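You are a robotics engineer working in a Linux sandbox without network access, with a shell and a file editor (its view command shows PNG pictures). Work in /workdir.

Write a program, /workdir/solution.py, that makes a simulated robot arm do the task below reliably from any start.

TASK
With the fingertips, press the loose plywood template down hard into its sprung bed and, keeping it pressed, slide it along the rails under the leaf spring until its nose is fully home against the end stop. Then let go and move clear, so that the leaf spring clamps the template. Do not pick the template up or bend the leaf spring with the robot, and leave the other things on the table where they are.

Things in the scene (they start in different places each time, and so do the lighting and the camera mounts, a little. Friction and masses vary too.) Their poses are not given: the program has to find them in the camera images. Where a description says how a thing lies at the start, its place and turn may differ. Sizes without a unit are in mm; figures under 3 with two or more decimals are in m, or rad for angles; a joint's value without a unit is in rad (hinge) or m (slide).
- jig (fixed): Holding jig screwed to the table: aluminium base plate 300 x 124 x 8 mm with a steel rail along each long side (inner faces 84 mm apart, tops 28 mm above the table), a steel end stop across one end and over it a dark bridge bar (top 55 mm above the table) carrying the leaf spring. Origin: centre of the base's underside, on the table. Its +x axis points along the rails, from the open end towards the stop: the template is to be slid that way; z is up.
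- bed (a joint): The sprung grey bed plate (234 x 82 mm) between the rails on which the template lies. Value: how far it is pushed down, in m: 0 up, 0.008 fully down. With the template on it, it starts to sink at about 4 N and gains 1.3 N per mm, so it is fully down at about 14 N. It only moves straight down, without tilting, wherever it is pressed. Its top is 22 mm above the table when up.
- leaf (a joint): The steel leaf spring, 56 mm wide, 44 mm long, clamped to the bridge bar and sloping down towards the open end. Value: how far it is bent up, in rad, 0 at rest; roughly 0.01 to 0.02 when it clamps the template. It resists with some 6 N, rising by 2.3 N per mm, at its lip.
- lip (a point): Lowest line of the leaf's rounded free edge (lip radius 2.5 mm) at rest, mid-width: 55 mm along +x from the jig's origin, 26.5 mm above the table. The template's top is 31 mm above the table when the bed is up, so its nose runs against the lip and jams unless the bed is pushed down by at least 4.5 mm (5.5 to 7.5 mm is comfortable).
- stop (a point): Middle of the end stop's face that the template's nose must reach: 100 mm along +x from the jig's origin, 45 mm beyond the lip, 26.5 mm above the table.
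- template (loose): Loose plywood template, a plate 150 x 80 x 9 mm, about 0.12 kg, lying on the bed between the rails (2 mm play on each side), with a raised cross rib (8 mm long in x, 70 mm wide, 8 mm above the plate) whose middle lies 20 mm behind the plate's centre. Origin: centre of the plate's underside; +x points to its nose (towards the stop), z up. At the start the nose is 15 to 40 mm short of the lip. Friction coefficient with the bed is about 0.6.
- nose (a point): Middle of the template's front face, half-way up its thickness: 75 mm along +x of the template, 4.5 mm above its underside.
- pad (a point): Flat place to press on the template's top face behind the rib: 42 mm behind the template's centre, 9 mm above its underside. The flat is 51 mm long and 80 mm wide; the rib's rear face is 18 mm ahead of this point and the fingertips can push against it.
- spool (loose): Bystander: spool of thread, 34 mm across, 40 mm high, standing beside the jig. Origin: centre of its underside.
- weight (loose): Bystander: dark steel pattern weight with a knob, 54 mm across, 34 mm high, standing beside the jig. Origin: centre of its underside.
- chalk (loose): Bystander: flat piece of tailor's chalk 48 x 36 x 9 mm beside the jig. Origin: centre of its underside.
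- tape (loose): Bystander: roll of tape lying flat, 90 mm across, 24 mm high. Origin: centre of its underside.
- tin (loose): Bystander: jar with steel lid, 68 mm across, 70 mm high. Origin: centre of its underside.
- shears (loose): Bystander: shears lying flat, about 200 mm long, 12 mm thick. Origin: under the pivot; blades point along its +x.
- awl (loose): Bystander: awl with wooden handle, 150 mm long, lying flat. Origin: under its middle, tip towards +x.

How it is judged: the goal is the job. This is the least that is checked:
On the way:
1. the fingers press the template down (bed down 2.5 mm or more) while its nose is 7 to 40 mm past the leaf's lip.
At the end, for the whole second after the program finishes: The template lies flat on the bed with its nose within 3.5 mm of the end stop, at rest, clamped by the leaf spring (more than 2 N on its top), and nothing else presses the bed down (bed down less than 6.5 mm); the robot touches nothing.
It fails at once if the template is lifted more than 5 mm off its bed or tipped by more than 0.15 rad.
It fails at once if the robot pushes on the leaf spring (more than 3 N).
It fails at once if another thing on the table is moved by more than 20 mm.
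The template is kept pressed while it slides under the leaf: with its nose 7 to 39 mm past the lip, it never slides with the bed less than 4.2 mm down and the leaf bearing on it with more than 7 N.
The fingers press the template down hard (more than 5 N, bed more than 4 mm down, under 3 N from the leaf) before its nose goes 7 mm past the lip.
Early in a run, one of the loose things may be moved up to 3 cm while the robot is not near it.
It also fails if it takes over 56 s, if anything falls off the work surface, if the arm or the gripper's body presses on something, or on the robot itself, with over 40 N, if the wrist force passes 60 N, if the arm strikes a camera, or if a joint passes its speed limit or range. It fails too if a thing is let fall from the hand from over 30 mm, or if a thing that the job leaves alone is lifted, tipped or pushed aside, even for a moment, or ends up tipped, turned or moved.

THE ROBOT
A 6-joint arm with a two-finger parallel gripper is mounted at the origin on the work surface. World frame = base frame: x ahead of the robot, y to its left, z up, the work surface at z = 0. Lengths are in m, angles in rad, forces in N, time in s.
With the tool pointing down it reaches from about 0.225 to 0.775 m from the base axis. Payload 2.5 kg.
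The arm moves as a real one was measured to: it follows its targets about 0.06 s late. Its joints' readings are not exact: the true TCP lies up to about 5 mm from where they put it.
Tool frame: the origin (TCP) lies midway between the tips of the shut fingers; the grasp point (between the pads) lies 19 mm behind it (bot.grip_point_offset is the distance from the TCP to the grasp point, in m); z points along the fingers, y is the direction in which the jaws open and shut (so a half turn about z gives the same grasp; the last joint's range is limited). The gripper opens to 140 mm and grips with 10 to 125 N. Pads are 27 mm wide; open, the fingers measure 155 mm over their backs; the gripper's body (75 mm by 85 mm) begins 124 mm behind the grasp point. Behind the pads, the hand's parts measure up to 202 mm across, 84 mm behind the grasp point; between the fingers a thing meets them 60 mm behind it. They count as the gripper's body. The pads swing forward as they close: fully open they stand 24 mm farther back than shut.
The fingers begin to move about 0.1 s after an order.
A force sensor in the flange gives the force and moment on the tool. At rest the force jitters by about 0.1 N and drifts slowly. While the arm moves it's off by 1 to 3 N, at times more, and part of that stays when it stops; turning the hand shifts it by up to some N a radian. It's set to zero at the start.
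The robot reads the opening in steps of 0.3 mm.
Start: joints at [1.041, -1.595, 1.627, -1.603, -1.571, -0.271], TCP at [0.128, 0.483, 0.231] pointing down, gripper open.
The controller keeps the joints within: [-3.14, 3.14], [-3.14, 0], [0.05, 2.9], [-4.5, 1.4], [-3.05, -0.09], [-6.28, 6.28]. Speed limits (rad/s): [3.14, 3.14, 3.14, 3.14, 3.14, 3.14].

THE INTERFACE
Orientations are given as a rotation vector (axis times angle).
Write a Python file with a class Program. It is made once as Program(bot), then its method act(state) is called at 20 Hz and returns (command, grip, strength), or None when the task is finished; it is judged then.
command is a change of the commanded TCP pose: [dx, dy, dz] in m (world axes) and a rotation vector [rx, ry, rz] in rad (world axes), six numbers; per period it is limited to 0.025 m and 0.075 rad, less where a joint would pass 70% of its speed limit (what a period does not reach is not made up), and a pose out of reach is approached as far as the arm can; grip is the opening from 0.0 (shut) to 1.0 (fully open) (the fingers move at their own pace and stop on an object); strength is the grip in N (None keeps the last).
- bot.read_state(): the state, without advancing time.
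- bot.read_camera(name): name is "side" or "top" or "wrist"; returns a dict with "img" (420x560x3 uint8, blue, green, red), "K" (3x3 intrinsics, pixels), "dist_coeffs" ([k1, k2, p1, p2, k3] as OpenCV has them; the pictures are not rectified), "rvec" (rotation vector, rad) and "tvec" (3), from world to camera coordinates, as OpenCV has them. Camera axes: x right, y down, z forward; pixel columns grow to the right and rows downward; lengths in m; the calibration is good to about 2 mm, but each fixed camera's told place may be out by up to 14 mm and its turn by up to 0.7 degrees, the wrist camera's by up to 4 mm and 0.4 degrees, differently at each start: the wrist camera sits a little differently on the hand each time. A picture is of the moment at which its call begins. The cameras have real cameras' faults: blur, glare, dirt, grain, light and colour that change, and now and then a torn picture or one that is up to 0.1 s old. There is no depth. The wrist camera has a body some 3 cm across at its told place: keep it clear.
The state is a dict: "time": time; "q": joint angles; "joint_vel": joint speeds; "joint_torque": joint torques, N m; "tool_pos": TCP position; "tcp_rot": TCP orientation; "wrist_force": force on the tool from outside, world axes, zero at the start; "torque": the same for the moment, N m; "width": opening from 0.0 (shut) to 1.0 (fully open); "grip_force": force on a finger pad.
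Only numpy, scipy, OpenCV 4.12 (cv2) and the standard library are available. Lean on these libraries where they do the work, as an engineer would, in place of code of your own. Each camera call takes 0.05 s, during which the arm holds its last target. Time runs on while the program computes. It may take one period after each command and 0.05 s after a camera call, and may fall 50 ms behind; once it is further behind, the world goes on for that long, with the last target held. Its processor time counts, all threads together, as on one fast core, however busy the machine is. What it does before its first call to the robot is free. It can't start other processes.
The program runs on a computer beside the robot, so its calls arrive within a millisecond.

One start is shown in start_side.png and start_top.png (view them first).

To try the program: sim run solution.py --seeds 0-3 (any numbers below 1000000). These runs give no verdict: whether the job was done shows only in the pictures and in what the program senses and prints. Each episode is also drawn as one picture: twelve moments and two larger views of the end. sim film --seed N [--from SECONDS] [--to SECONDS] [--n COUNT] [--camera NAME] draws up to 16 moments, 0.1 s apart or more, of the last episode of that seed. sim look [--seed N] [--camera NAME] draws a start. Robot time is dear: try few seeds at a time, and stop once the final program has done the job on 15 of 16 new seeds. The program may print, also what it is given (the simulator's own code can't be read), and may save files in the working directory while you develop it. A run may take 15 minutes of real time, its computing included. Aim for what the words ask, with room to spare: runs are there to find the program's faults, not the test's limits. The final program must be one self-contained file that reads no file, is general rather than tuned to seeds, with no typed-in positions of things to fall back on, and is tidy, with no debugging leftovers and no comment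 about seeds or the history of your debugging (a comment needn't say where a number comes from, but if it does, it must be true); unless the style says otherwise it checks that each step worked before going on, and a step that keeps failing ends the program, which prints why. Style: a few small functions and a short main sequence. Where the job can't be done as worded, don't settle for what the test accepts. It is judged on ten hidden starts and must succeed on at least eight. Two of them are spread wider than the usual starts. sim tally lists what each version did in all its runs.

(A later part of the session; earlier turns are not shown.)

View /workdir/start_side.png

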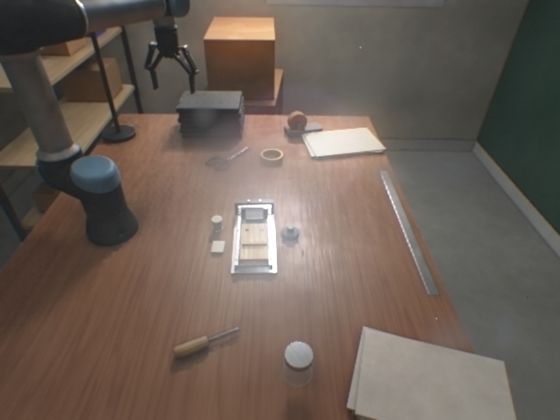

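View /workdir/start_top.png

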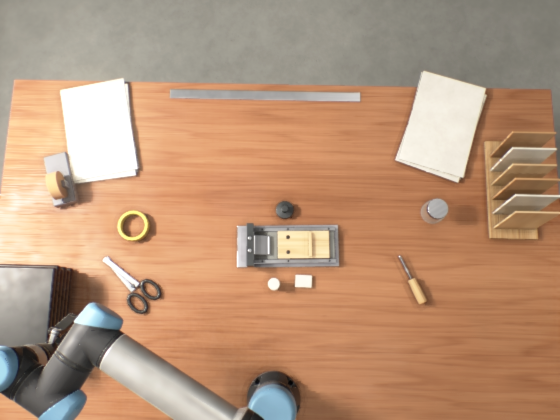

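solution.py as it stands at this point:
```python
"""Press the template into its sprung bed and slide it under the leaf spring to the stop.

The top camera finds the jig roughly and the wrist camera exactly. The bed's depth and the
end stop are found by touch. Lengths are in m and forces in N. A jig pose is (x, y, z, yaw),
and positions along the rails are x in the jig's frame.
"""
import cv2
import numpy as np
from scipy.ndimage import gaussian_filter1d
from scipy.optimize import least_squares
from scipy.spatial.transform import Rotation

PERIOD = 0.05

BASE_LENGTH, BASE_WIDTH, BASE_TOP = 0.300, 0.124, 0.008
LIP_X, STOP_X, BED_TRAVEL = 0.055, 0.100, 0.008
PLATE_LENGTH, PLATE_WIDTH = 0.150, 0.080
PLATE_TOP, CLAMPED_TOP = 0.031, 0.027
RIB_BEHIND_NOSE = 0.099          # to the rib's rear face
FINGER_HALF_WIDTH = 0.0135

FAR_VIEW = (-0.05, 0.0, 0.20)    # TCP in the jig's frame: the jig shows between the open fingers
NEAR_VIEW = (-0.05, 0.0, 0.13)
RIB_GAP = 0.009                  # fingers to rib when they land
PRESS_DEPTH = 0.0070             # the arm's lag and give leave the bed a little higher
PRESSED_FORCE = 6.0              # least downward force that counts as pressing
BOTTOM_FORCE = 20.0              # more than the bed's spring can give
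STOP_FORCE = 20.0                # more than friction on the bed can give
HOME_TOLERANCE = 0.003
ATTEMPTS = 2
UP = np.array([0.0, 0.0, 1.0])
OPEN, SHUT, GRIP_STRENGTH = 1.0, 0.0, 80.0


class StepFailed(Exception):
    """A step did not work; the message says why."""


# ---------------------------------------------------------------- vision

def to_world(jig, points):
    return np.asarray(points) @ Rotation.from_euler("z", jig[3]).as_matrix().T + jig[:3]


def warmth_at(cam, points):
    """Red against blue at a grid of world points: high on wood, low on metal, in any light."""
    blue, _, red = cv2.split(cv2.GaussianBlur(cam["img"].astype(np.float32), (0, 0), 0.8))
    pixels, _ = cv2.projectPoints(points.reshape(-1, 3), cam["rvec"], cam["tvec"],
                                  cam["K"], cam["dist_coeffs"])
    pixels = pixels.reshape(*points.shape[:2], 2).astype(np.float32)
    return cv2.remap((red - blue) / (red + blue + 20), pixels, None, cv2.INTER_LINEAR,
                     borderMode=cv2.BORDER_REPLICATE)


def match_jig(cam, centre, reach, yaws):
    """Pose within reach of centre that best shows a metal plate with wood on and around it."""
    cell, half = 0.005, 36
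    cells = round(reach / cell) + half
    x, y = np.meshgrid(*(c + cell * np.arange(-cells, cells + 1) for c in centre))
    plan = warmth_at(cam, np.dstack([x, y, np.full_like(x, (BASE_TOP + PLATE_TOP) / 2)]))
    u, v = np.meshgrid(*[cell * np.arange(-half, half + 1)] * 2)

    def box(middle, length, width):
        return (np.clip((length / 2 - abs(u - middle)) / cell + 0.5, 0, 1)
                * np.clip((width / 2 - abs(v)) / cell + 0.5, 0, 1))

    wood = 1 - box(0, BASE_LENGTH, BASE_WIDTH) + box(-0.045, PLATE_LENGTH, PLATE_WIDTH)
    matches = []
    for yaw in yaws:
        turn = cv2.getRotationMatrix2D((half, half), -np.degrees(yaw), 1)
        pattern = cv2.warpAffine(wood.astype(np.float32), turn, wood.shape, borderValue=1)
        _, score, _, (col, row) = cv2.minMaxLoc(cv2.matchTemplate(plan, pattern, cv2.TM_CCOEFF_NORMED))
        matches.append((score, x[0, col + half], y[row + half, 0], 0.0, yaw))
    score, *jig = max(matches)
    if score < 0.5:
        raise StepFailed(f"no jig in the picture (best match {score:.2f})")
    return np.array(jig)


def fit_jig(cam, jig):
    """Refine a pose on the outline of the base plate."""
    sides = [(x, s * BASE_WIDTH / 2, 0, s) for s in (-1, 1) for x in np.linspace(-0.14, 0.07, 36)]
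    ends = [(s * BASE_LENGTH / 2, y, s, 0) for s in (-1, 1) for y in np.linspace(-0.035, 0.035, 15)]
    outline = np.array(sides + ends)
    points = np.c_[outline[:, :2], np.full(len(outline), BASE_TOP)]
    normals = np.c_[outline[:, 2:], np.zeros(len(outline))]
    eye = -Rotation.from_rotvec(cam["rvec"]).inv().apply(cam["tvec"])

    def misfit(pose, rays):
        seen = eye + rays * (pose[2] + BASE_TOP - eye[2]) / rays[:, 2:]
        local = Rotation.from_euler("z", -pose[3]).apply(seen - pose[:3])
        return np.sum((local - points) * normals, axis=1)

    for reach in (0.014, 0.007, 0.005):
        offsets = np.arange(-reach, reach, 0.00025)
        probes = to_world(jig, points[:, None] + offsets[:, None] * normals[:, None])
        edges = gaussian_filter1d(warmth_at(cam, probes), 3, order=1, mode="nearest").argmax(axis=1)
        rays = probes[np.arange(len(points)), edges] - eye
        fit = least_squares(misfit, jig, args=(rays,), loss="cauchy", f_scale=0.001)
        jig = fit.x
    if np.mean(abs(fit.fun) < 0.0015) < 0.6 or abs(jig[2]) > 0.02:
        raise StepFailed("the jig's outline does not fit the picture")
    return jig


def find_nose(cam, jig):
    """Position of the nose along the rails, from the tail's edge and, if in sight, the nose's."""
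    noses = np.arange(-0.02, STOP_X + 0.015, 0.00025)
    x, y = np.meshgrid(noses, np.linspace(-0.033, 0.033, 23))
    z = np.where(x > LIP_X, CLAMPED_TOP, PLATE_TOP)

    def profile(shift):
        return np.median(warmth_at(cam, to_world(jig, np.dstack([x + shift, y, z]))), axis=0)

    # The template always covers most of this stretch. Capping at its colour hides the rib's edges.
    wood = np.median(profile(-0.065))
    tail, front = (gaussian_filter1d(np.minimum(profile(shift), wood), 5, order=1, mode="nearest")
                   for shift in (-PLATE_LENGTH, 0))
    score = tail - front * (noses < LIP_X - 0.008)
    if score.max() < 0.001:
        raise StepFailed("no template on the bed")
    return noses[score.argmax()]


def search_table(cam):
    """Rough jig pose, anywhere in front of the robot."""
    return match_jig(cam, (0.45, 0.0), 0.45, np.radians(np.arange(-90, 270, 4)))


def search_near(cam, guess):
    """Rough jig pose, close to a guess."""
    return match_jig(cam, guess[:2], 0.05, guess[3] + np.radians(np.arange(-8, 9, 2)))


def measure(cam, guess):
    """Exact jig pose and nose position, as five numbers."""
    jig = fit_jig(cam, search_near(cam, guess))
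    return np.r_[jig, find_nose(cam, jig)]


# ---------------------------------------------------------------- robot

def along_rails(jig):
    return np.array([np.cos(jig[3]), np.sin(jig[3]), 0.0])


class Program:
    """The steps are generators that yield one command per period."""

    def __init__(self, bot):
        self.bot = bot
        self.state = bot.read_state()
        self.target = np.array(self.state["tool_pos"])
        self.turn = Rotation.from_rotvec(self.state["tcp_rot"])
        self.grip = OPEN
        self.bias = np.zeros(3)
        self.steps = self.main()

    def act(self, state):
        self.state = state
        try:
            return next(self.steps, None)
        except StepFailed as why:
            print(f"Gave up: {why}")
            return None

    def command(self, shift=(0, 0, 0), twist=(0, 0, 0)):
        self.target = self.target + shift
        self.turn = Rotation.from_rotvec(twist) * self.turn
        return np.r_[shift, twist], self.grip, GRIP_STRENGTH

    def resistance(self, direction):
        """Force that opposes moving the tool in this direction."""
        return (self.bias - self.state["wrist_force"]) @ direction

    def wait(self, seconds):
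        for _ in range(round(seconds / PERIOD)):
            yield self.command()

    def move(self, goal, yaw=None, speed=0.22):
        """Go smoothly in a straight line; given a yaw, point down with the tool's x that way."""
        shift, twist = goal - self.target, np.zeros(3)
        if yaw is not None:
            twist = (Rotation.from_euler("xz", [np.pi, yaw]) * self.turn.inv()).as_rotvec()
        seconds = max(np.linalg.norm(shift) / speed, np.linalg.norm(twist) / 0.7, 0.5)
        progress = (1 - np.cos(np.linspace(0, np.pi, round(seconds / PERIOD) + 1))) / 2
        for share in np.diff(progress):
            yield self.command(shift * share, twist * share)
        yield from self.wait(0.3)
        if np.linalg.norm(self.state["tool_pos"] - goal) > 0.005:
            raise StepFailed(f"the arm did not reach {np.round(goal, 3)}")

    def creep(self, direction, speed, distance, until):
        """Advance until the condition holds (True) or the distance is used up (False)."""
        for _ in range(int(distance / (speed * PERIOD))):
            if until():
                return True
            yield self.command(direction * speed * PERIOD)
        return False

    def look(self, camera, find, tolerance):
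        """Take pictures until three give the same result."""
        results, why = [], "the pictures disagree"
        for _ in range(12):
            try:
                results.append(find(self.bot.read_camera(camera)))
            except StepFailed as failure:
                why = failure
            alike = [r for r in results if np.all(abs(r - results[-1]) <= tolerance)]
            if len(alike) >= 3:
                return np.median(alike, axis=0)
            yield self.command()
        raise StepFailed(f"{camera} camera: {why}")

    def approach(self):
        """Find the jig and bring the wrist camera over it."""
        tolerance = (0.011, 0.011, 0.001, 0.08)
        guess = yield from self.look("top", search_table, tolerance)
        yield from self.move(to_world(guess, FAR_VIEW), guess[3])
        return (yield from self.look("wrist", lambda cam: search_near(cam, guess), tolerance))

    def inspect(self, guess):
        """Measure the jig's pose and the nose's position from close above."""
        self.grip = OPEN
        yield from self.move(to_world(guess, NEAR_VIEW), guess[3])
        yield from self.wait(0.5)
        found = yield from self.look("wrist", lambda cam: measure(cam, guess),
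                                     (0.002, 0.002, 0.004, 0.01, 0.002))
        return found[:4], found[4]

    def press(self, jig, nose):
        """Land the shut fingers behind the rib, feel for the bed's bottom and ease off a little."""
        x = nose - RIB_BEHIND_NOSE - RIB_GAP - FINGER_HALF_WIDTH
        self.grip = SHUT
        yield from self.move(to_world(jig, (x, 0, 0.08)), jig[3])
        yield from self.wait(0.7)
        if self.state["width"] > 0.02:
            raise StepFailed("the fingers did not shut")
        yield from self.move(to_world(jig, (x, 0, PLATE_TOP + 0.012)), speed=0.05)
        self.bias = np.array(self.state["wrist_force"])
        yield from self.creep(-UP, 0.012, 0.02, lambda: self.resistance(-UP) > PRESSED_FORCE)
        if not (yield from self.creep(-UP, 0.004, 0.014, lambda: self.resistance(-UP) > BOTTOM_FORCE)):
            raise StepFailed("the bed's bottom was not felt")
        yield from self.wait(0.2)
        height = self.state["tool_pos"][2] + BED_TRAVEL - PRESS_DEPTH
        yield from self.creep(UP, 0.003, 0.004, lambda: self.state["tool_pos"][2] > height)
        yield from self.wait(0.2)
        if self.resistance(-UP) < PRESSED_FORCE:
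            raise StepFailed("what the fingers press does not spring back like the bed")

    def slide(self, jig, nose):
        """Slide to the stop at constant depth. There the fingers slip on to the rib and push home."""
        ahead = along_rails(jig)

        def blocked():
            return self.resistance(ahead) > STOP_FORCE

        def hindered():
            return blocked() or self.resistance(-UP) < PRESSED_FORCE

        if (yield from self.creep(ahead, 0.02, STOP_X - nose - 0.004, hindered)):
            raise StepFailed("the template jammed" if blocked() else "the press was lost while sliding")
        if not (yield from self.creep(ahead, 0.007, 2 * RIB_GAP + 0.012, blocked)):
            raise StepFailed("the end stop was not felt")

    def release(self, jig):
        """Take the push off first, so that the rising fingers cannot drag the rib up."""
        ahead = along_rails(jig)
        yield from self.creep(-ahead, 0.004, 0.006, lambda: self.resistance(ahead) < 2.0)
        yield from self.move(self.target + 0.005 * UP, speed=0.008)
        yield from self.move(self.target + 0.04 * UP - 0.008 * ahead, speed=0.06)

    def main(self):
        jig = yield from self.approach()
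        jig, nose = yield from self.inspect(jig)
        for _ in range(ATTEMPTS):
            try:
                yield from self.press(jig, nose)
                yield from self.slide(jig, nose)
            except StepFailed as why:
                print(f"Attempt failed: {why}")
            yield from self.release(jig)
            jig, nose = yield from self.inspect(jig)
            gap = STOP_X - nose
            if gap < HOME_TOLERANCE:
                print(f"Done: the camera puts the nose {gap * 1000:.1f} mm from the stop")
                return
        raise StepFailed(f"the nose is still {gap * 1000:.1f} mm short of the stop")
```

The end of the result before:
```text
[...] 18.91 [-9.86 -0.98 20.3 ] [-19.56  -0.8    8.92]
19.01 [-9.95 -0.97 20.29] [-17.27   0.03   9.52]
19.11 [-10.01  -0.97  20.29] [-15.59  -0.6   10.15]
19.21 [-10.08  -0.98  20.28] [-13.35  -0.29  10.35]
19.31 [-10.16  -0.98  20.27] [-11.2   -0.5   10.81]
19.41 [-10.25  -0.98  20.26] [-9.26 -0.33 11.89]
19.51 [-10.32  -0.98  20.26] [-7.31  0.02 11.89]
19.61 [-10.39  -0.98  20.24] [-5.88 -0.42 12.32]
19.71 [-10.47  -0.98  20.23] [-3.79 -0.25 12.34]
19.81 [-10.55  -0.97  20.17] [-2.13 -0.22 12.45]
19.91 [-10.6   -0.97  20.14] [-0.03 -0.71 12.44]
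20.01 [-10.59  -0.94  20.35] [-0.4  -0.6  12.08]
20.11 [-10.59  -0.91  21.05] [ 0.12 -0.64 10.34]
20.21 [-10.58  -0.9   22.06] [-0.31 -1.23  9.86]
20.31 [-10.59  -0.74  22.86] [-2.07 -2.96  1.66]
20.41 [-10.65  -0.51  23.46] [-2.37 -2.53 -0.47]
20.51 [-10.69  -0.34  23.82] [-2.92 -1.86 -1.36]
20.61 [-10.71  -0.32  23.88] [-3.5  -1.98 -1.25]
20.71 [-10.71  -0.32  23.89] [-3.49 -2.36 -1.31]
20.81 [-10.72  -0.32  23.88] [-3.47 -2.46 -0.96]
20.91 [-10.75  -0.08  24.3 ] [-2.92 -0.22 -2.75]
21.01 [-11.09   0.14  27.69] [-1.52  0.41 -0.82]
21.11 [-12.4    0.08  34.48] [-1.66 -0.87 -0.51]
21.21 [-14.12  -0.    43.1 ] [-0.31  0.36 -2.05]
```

```bash
cd /workdir; python3 - <<'E'
s=open('solution.py').read()
s=s.replace('''        yield from self.move(self.target + 0.005 * UP, speed=0.008)
        yield from self.move(self.target + 0.04 * UP - 0.008 * ahead, speed=0.06)
''','''        yield from self.creep(UP, 0.004, 0.008, lambda: self.resistance(-UP) < 2.0)
        yield from self.move(self.target + 0.035 * UP - 0.025 * ahead, speed=0.05)
''')
open('solution.py','w').write(s)
E
cat solution.py wrap.txt > dbg.py; sim run dbg.py --seeds 124-127 | tee o.txt
cat > d.py <<'E'
import pickle,sys,numpy as np
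from solution import *
for f in sys.argv[1:]:
    d=pickle.load(open(f,'rb'));L=d['log']
    j=search_table(d['cams'][0][1]);m=measure(d['cams'][-1][1],j);R=Rotation.from_euler('z',-m[3])
    P=R.apply(L[:,1:4]-m[:3])*1e3;F=R.apply(L[:,4:7]);b=P[:,2].argmin();k=F[:,0].argmin()
    s=(np.arange(len(L))>b)&(np.arange(len(L))<k)&(P[:,0]>P[b,0]+3)&(P[:,0]<-28);e=(np.arange(len(L))>k)&(P[:,2]<35)
    dep=8-(P[s,2]-P[b,2])
    print('pics %d bottom %.1f depth %.1f-%.1f Fz %.1f-%.1f Fx max %.1f Fy %.1f rib at x %.1f; release min Fz %.1f max back Fx %.1f'%(len(d['cams']),P[b,2],dep.min(),dep.max(),F[s,2].min(),F[s,2].max(),-F[s,0].min(),abs(F[s,1]).max(),P[k,0],F[e,2].min(),F[e,0].max()))
E
python3 d.py $(grep -o '/workdir/data/r_.*pkl' o.txt)
```

```text
seed 124: ran (24.11 s, 0.06 s of it while the program computed)
  peaks (forces smoothed over 0.04 s; joint_speed as a share of its limit): {'wrist_N': 23.26, 'joint_speed': 0.3}
  printed:
    Done: the camera puts the nose 1.0 mm from the stop
    /workdir/data/r_1799220322583.pkl
seed 125: ran (25.66 s, 0.06 s of it while the program computed)
  peaks (forces smoothed over 0.04 s; joint_speed as a share of its limit): {'wrist_N': 25.04, 'joint_speed': 0.25}
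  printed:
    Done: the camera puts the nose 0.2 mm from the stop
    /workdir/data/r_1799220323334.pkl
seed 126: ran (24.52 s, 0.07 s of it while the program computed)
  peaks (forces smoothed over 0.04 s; joint_speed as a share of its limit): {'wrist_N': 21.59, 'joint_speed': 0.36}
  printed:
    Done: the camera puts the nose 1.5 mm from the stop
    /workdir/data/r_1799220322091.pkl
seed 127: ran (24.32 s, 0.07 s of it while the program computed)
  peaks (forces smoothed over 0.04 s; joint_speed as a share of its limit): {'wrist_N': 22.44, 'joint_speed': 0.34}
  printed:
    Done: the camera puts the nose -0.5 mm from the stop
    /workdir/data/r_1799220321047.pkl
seed 124 drawn, picture: /workdir/pics/film_21_124.png
seed 125 drawn, picture: /workdir/pics/film_21_125.png
seed 126 drawn, picture: /workdir/pics/film_21_126.png
seed 127 drawn, picture: /workdir/pics/film_21_127.png
4 run
pics 12 bottom 23.7 depth 6.7-6.7 Fz 11.4-13.6 Fx max 5.2 Fy 1.3 rib at x -9.7; release min Fz -1.2 max back Fx 1.0
pics 12 bottom 20.4 depth 6.7-6.7 Fz 12.1-14.5 Fx max 4.6 Fy 1.7 rib at x -10.7; release min Fz -0.7 max back Fx 0.3
pics 12 bottom 21.9 depth 6.6-6.7 Fz 11.1-13.8 Fx max 5.0 Fy 1.7 rib at x -11.5; release min Fz -1.3 max back Fx -0.0
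pics 12 bottom 23.6 depth 6.6-6.7 Fz 10.5-12.6 Fx max 5.6 Fy 1.6 rib at x -10.5; release min Fz -1.8 max back Fx 0.0
```

```bash
cd /workdir; cat solution.py > retry.py; cat >> retry.py <<'E'

_Q=Program
class Program(_Q):
    n=0
    def slide(s,jig,nose):
        s.n+=1;print('nose',nose,s.state['time'])
        if s.n==1:
            yield from s.creep(along_rails(jig),.02,.075-nose,lambda:False)
            raise StepFailed('forced')
        yield from super().slide(jig,nose)
E
sim run retry.py --seeds 7
cat > e.py <<'E'
import pickle,glob,numpy as np,cv2
from solution import *
rng=np.random.default_rng(0)
def spot(im):
    y,x=np.mgrid[:420,:560];a=.7*np.exp(-((x-rng.uniform(220,340))**2+(y-rng.uniform(60,300))**2)/2/30**2)[...,None]
    return im*(1-a)+a*rng.choice([60,140,255])
deg=dict(bright=lambda i:i*1.35,dark=lambda i:i*.35+rng.normal(0,4,i.shape),blur=lambda i:cv2.GaussianBlur(i,(0,0),2),blue=lambda i:i*[1.2,1,.85],red=lambda i:i*[.8,1,1.2],spot=spot)
res={k:[] for k in deg}
for f in sorted(glob.glob('data/r_*')):
    C=pickle.load(open(f,'rb'))['cams'];g=measure(C[-1][1],search_table(C[0][1]))
    for c in (C[-4][1],C[-1][1]):
        m=measure(c,g)
        for k,fn in deg.items():
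            c2=dict(c,img=np.clip(fn(c['img'].astype('f')),0,255).astype('u1'))
            try: e=measure(c2,g)-m;res[k].append('%.1f/%.1f/%.1f'%(np.hypot(*e[:2])*1e3,np.degrees(e[3]),e[4]*1e3))
            except StepFailed as w: res[k].append('FAIL '+str(w))
for k in res: print(k,res[k])
E
python3 e.py
```

View /workdir/pics/film_21_126.png

```text
seed 7: ran (33.7 s)
  peaks (forces smoothed over 0.04 s; joint_speed as a share of its limit): {'wrist_N': 26.98, 'joint_speed': 0.26}
  printed:
    nose 0.023250000000000038 11.3
    Attempt failed: forced
    nose 0.07375000000000008 24.05
    Done: the camera puts the nose -0.0 mm from the stop
seed 7 drawn, picture: /workdir/pics/film_22_7.png
1 run
bright ['0.0/0.0/1.5', '0.0/-0.0/-1.3', 'FAIL no jig in the picture (best match 0.48)', 'FAIL no jig in the picture (best match 0.44)', '0.2/0.0/-1.8', '0.0/-0.0/-1.3', '0.0/0.0/-0.8', '0.0/-0.0/-0.5', '0.1/-0.0/-2.0', '0.1/-0.0/-1.8', '0.0/0.0/0.0', '0.0/0.0/-0.3', 'FAIL no template on the bed', '0.1/-0.0/-79.5', '0.2/0.0/-2.0', '0.2/0.0/-2.0', '0.1/-0.0/1.0', '0.1/-0.0/-0.5']
dark ['0.1/0.0/0.0', '0.1/-0.0/0.0', '0.1/-0.0/0.3', '0.1/-0.0/0.5', '0.1/0.0/0.0', '0.0/0.0/0.0', '0.2/-0.1/0.3', '0.1/0.0/0.3', '0.1/-0.0/0.5', '0.1/0.1/-0.3', '0.1/-0.0/0.0', '0.1/-0.1/0.0', '0.1/0.0/0.8', '0.0/0.0/0.0', '0.0/-0.0/0.0', '0.1/0.0/0.0', '0.0/0.0/0.0', '0.0/-0.0/0.0']
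blur ['0.3/-0.1/0.5', '0.1/-0.0/-0.3', '0.3/-0.0/0.5', '0.3/0.0/-0.3', '0.1/-0.1/0.0', '0.1/-0.1/-0.5', '0.3/0.1/1.3', '0.1/0.1/-0.5', '0.1/0.0/0.5', '0.1/-0.0/0.0', '0.0/-0.0/0.3', '0.1/-0.0/-0.3', '0.1/-0.0/3.3', '0.2/-0.0/-0.5', '0.2/0.0/0.0', '0.2/0.0/0.0', '0.0/-0.1/1.0', '0.2/-0.0/-0.5']
blue ['0.0/0.0/0.3', '0.0/0.0/0.0', '0.2/0.0/1.8', '0.1/0.0/0.8', '0.1/0.0/0.0', '0.1/0.0/0.0', '0.0/-0.0/0.0', '0.1/-0.0/0.0', '0.1/-0.0/0.0', '0.1/-0.0/0.0', '0.0/0.0/0.0', '0.0/0.0/0.0', '0.1/0.0/1.5', '0.2/0.0/0.5', '0.3/-0.0/0.0', '0.4/-0.0/-0.3', '0.2/-0.0/-0.3', '0.1/-0.0/0.0']
red ['0.0/-0.0/0.3', '0.0/-0.0/-0.3', '0.0/-0.0/-6.3', '0.1/-0.0/-94.5', '0.1/-0.0/-0.8', '0.1/0.0/-0.5', '0.1/0.0/0.0', '0.1/-0.0/0.0', '0.1/-0.0/-1.3', '0.0/0.0/-0.5', '0.0/0.0/0.0', '0.0/0.0/-0.3', 'FAIL no template on the bed', 'FAIL no template on the bed', '0.1/0.0/3.5', '0.1/0.0/-0.5', '0.1/0.0/-0.3', '0.1/-0.0/-0.3']
spot ['0.0/0.0/0.8', '0.0/-0.0/0.3', '0.0/-0.0/-0.5', '0.0/-0.0/0.8', '0.0/0.0/0.5', '0.0/-0.0/-0.5', '0.0/-0.0/0.3', '0.0/0.0/-0.8', '0.0/-0.1/0.5', '0.0/-0.0/0.0', '0.0/-0.0/0.0', '0.1/-0.0/-0.3', '0.1/-0.0/0.0', '0.0/-0.0/0.5', '0.0/-0.0/1.0', '0.0/0.0/0.3', '0.0/0.0/0.0', '0.0/-0.0/0.3']
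```

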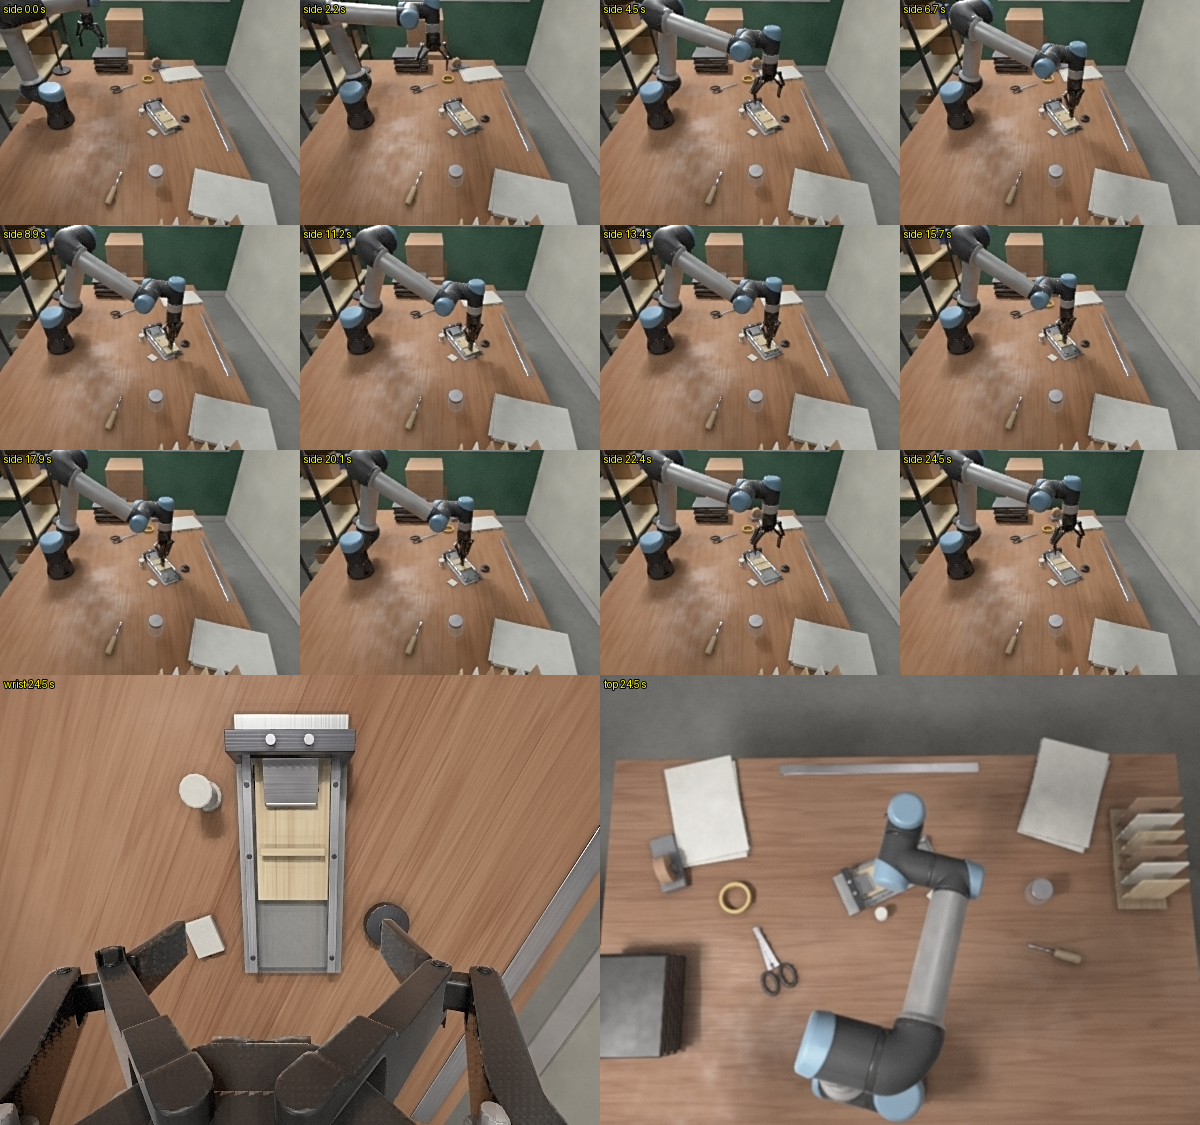

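```bash
cd /workdir; cat > f.py <<'E'
import pickle,glob,numpy as np,cv2
from solution import *
I=[]
for f in sorted(glob.glob('data/r_*')):
    C=pickle.load(open(f,'rb'))['cams']
    I.append(np.vstack([C[i][1]['img'][20:340,180:380] for i in(-4,-1)]))
    g=measure(C[-1][1],search_table(C[0][1]))
    for i in(-4,-1):
        c=C[i][1];x,y=np.meshgrid(np.arange(-.15,.06,.01),np.linspace(-.033,.033,23));print(f[-10:],(100*np.median(warmth_at(c,to_world(g,np.dstack([x,y,x*0+.03]))),0)).round().astype(int))
cv2.imwrite('m.png',np.hstack(I))
E
python3 f.py
```

View /workdir/m.png

```text
083256.pkl [26 26  2 15 15 15 16 17 22 17 16 15 15 15 16 16 16 16  0 -1 -1]
083256.pkl [25 18 -2 -3 -3 -2 -2 -2 -1  1  7 15 14 15 16 18 19 16 15 15 16]
083473.pkl [27 27  0  0  4  4  4  5 16  3  8  5  4  4  4  4  4  4  4  0  1]
083473.pkl [27 21  0  0  0  0  0  0  0  0  4  4  4  4  5 19  5  5  4  5 18]
268386.pkl [25 21 -1  8 18 17 16 18 18 17 16 15 15 16 16 15 16 15 13 -1  1]
268386.pkl [26 21  0 -2 -2 -2 -2 -2 -2 -2  4 16 16 16 17 20 14 16 14 15 21]
268843.pkl [27 19 19 19 19 19 19 17 21 20 20 19 19 19 17 18 17  2  1  1  2]
268843.pkl [28 20  1  1  1  1  1  1  1  1  7 18 18 18 19 19 19 20 19 19 21]
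269622.pkl [21 13 -2 -2  3 11 10 10 10 10 12  9  8  7  7  7  6  7  7  8 -1]
269622.pkl [20 13 -2 -2 -2 -2 -2 -1 -2 -2  0  9  9  8  9  6 12  9  9  8 10]
321047.pkl [27 23  1 23 23 23 23 23 22 23 23 23 23 22 21 21 22 22  1  1  2]
321047.pkl [27 23  1  1  1  1  1  1  1  1  5 23 23 23 23 24 22 23 23 22 23]
322091.pkl [25 16  6  5  4  4  5  4  7  4  4  4  4  4  4  4  5  3 -1 -1 -1]
322091.pkl [27 19 -1 -1 -1 -1 -1 -1 -1 -1  4  4  4  4  4 11  6  4  4  4 10]
322583.pkl [25 17 -1  4 10 10 10 11 17 15 11 10  8  8  8  7  7  7  7 -1 -1]
322583.pkl [25 18 -1 -2 -1 -2 -2 -2 -2 -2  6 11 11 10 11 12 13 11 10 10 13]
323334.pkl [21 17  8  6  6  7  8 13 11  7  6  6  7  7  7  7  7 -2 -8 -8 -7]
323334.pkl [21 14 -7 -8 -8 -8 -8 -8 -8 -8 -3  6  6  6  7 12 12  7  7  7 13]
```

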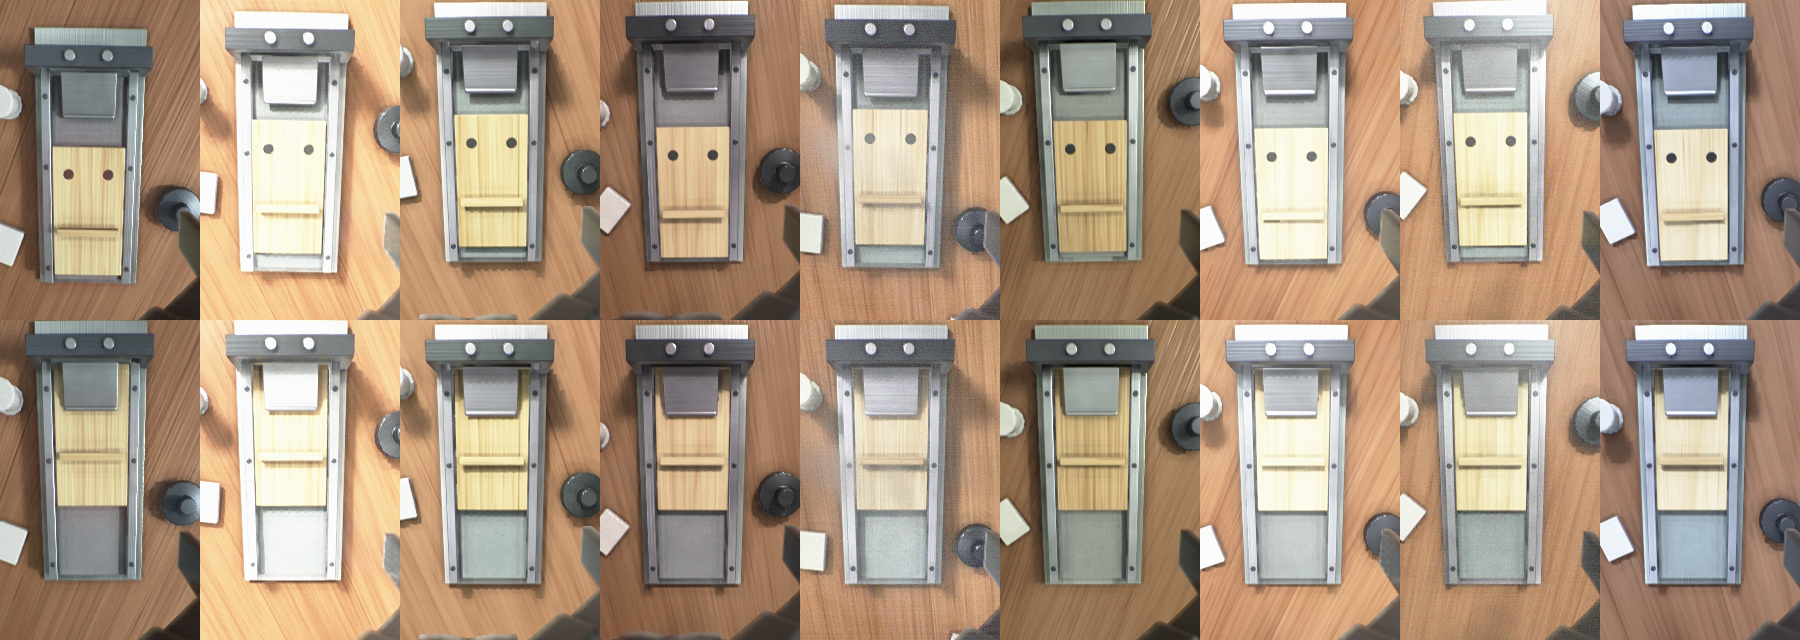

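```bash
cd /workdir; cp solution.py old.py; python3 - <<'E'
s=open('solution.py').read()
s=s.replace('''def warmth_at(cam, points):
    """Red against blue at a grid of world points: high on wood, low on metal, in any light."""
''','''def warmth_at(cam, points, brightness=0.0):
    """Red against blue at a grid of world points: high on wood, low on metal.

    A share of brightness may be added, for pale wood whose colour strong light washes out.
    """
''').replace('''    return cv2.remap((red - blue) / (red + blue + 20), pixels, None, cv2.INTER_LINEAR,
                     borderMode=cv2.BORDER_REPLICATE)
''','''    warmth = (red - blue) / (red + blue + 20) + brightness * red / 255
    return cv2.remap(warmth, pixels, None, cv2.INTER_LINEAR, borderMode=cv2.BORDER_REPLICATE)
''').replace('''        return np.median(warmth_at(cam, to_world(jig, np.dstack([x + shift, y, z]))), axis=0)
''','''        strips = warmth_at(cam, to_world(jig, np.dstack([x + shift, y, z])), brightness=0.3)
        return grey_closing(np.median(strips, axis=0), 40)  # fills in the rib's shadow
''').replace("import gaussian_filter1d","import gaussian_filter1d, grey_closing").replace("score < 0.5","score < 0.35")
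open('solution.py','w').write(s)
E
python3 e.py; python3 - <<'E'
import pickle,glob,old,solution as S
for f in sorted(glob.glob('data/r_*')):
    C=pickle.load(open(f,'rb'))['cams'];g=S.measure(C[-1][1],S.search_table(C[0][1]))[:4]
    print([round(1e3*M.find_nose(C[i][1],g),1) for i in(-4,-1) for M in(old,S)])
E
```

```text
bright ['0.0/0.0/0.5', '0.0/-0.0/-0.8', 'FAIL no template on the bed', 'FAIL no template on the bed', '0.2/0.0/-0.5', '0.0/-0.0/-0.5', '0.0/0.0/0.0', '0.0/-0.0/-0.3', '0.1/-0.0/0.3', '0.1/-0.0/-0.3', '0.0/0.0/0.0', '0.0/0.0/-0.3', '0.1/-0.0/24.3', 'FAIL no template on the bed', '0.2/0.0/-0.8', '0.2/0.0/-0.5', '0.1/-0.0/0.0', '0.1/-0.0/0.0']
dark ['0.1/0.0/0.3', '0.1/-0.0/-0.3', '0.1/-0.0/-0.8', '0.1/-0.0/-0.8', '0.1/0.0/-0.2', '0.0/0.0/-0.5', '0.2/-0.1/0.3', '0.1/0.0/-0.5', '0.1/-0.0/-0.3', '0.1/0.1/-0.5', '0.1/-0.0/0.3', '0.1/-0.1/-0.3', '0.1/0.0/0.3', '0.0/0.0/-0.5', '0.0/-0.0/-0.3', '0.1/0.0/-0.5', '0.0/0.0/0.0', '0.0/-0.0/-0.8']
blur ['0.3/-0.1/0.5', '0.1/-0.0/-0.3', '0.3/-0.0/0.8', '0.3/0.0/1.3', '0.1/-0.1/0.0', '0.1/-0.1/-0.3', '0.3/0.1/1.3', '0.1/0.1/-0.3', '0.1/0.0/0.5', '0.1/-0.0/0.3', '0.0/-0.0/0.5', '0.1/-0.0/0.0', '0.1/-0.0/1.0', '0.2/-0.0/0.5', '0.2/0.0/0.3', '0.2/0.0/0.0', '0.0/-0.1/1.0', '0.2/-0.0/-0.3']
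blue ['0.0/0.0/0.0', '0.0/0.0/0.0', '0.2/0.0/0.3', '0.1/0.0/0.8', '0.1/0.0/0.0', '0.1/0.0/-0.3', '0.0/-0.0/0.0', '0.1/-0.0/-0.3', '0.1/-0.0/0.0', '0.1/-0.0/0.0', '0.0/0.0/0.0', '0.0/0.0/-0.3', '0.1/0.0/-0.3', '0.2/0.0/0.0', '0.3/-0.0/-0.3', '0.4/-0.0/-0.3', '0.2/-0.0/-0.3', '0.1/-0.0/-0.3']
red ['0.0/-0.0/0.0', '0.0/-0.0/-0.3', '0.0/-0.0/9.5', '0.1/-0.0/-9.3', '0.1/-0.0/0.0', '0.1/0.0/-0.3', '0.1/0.0/0.0', '0.1/-0.0/0.0', '0.1/-0.0/0.0', '0.0/0.0/-0.3', '0.0/0.0/0.0', '0.0/0.0/0.0', '0.1/-0.0/25.3', 'FAIL no template on the bed', '0.1/0.0/0.0', '0.1/0.0/0.0', '0.1/0.0/0.0', '0.1/-0.0/-0.3']
spot ['0.0/0.0/0.0', '0.0/-0.0/0.0', '0.0/-0.0/0.0', '0.0/-0.0/0.0', '0.0/0.0/0.3', '0.0/-0.0/-0.3', '0.0/-0.0/0.5', '0.0/0.0/-0.5', '0.0/-0.1/0.0', '0.0/-0.0/-0.3', '0.0/-0.0/0.0', '0.1/-0.0/-0.3', '0.1/-0.0/0.0', '0.0/-0.0/0.3', '0.0/-0.0/0.3', '0.0/0.0/0.3', '0.0/0.0/0.0', '0.0/-0.0/-0.3']
[np.float64(24.5), np.float64(24.3), np.float64(100.0), np.float64(100.5)]
[np.float64(34.8), np.float64(36.8), np.float64(98.5), np.float64(101.0)]
[np.float64(30.8), np.float64(31.5), np.float64(99.8), np.float64(101.0)]
[np.float64(17.5), np.float64(18.3), np.float64(99.8), np.float64(101.0)]
[np.float64(41.0), np.float64(41.5), np.float64(100.5), np.float64(101.5)]
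[np.float64(24.0), np.float64(24.3), np.float64(100.5), np.float64(101.0)]
[np.float64(17.0), np.float64(19.5), np.float64(98.5), np.float64(100.3)]
[np.float64(31.0), np.float64(32.0), np.float64(99.0), np.float64(100.3)]
[np.float64(18.8), np.float64(19.5), np.float64(99.8), np.float64(101.0)]
```

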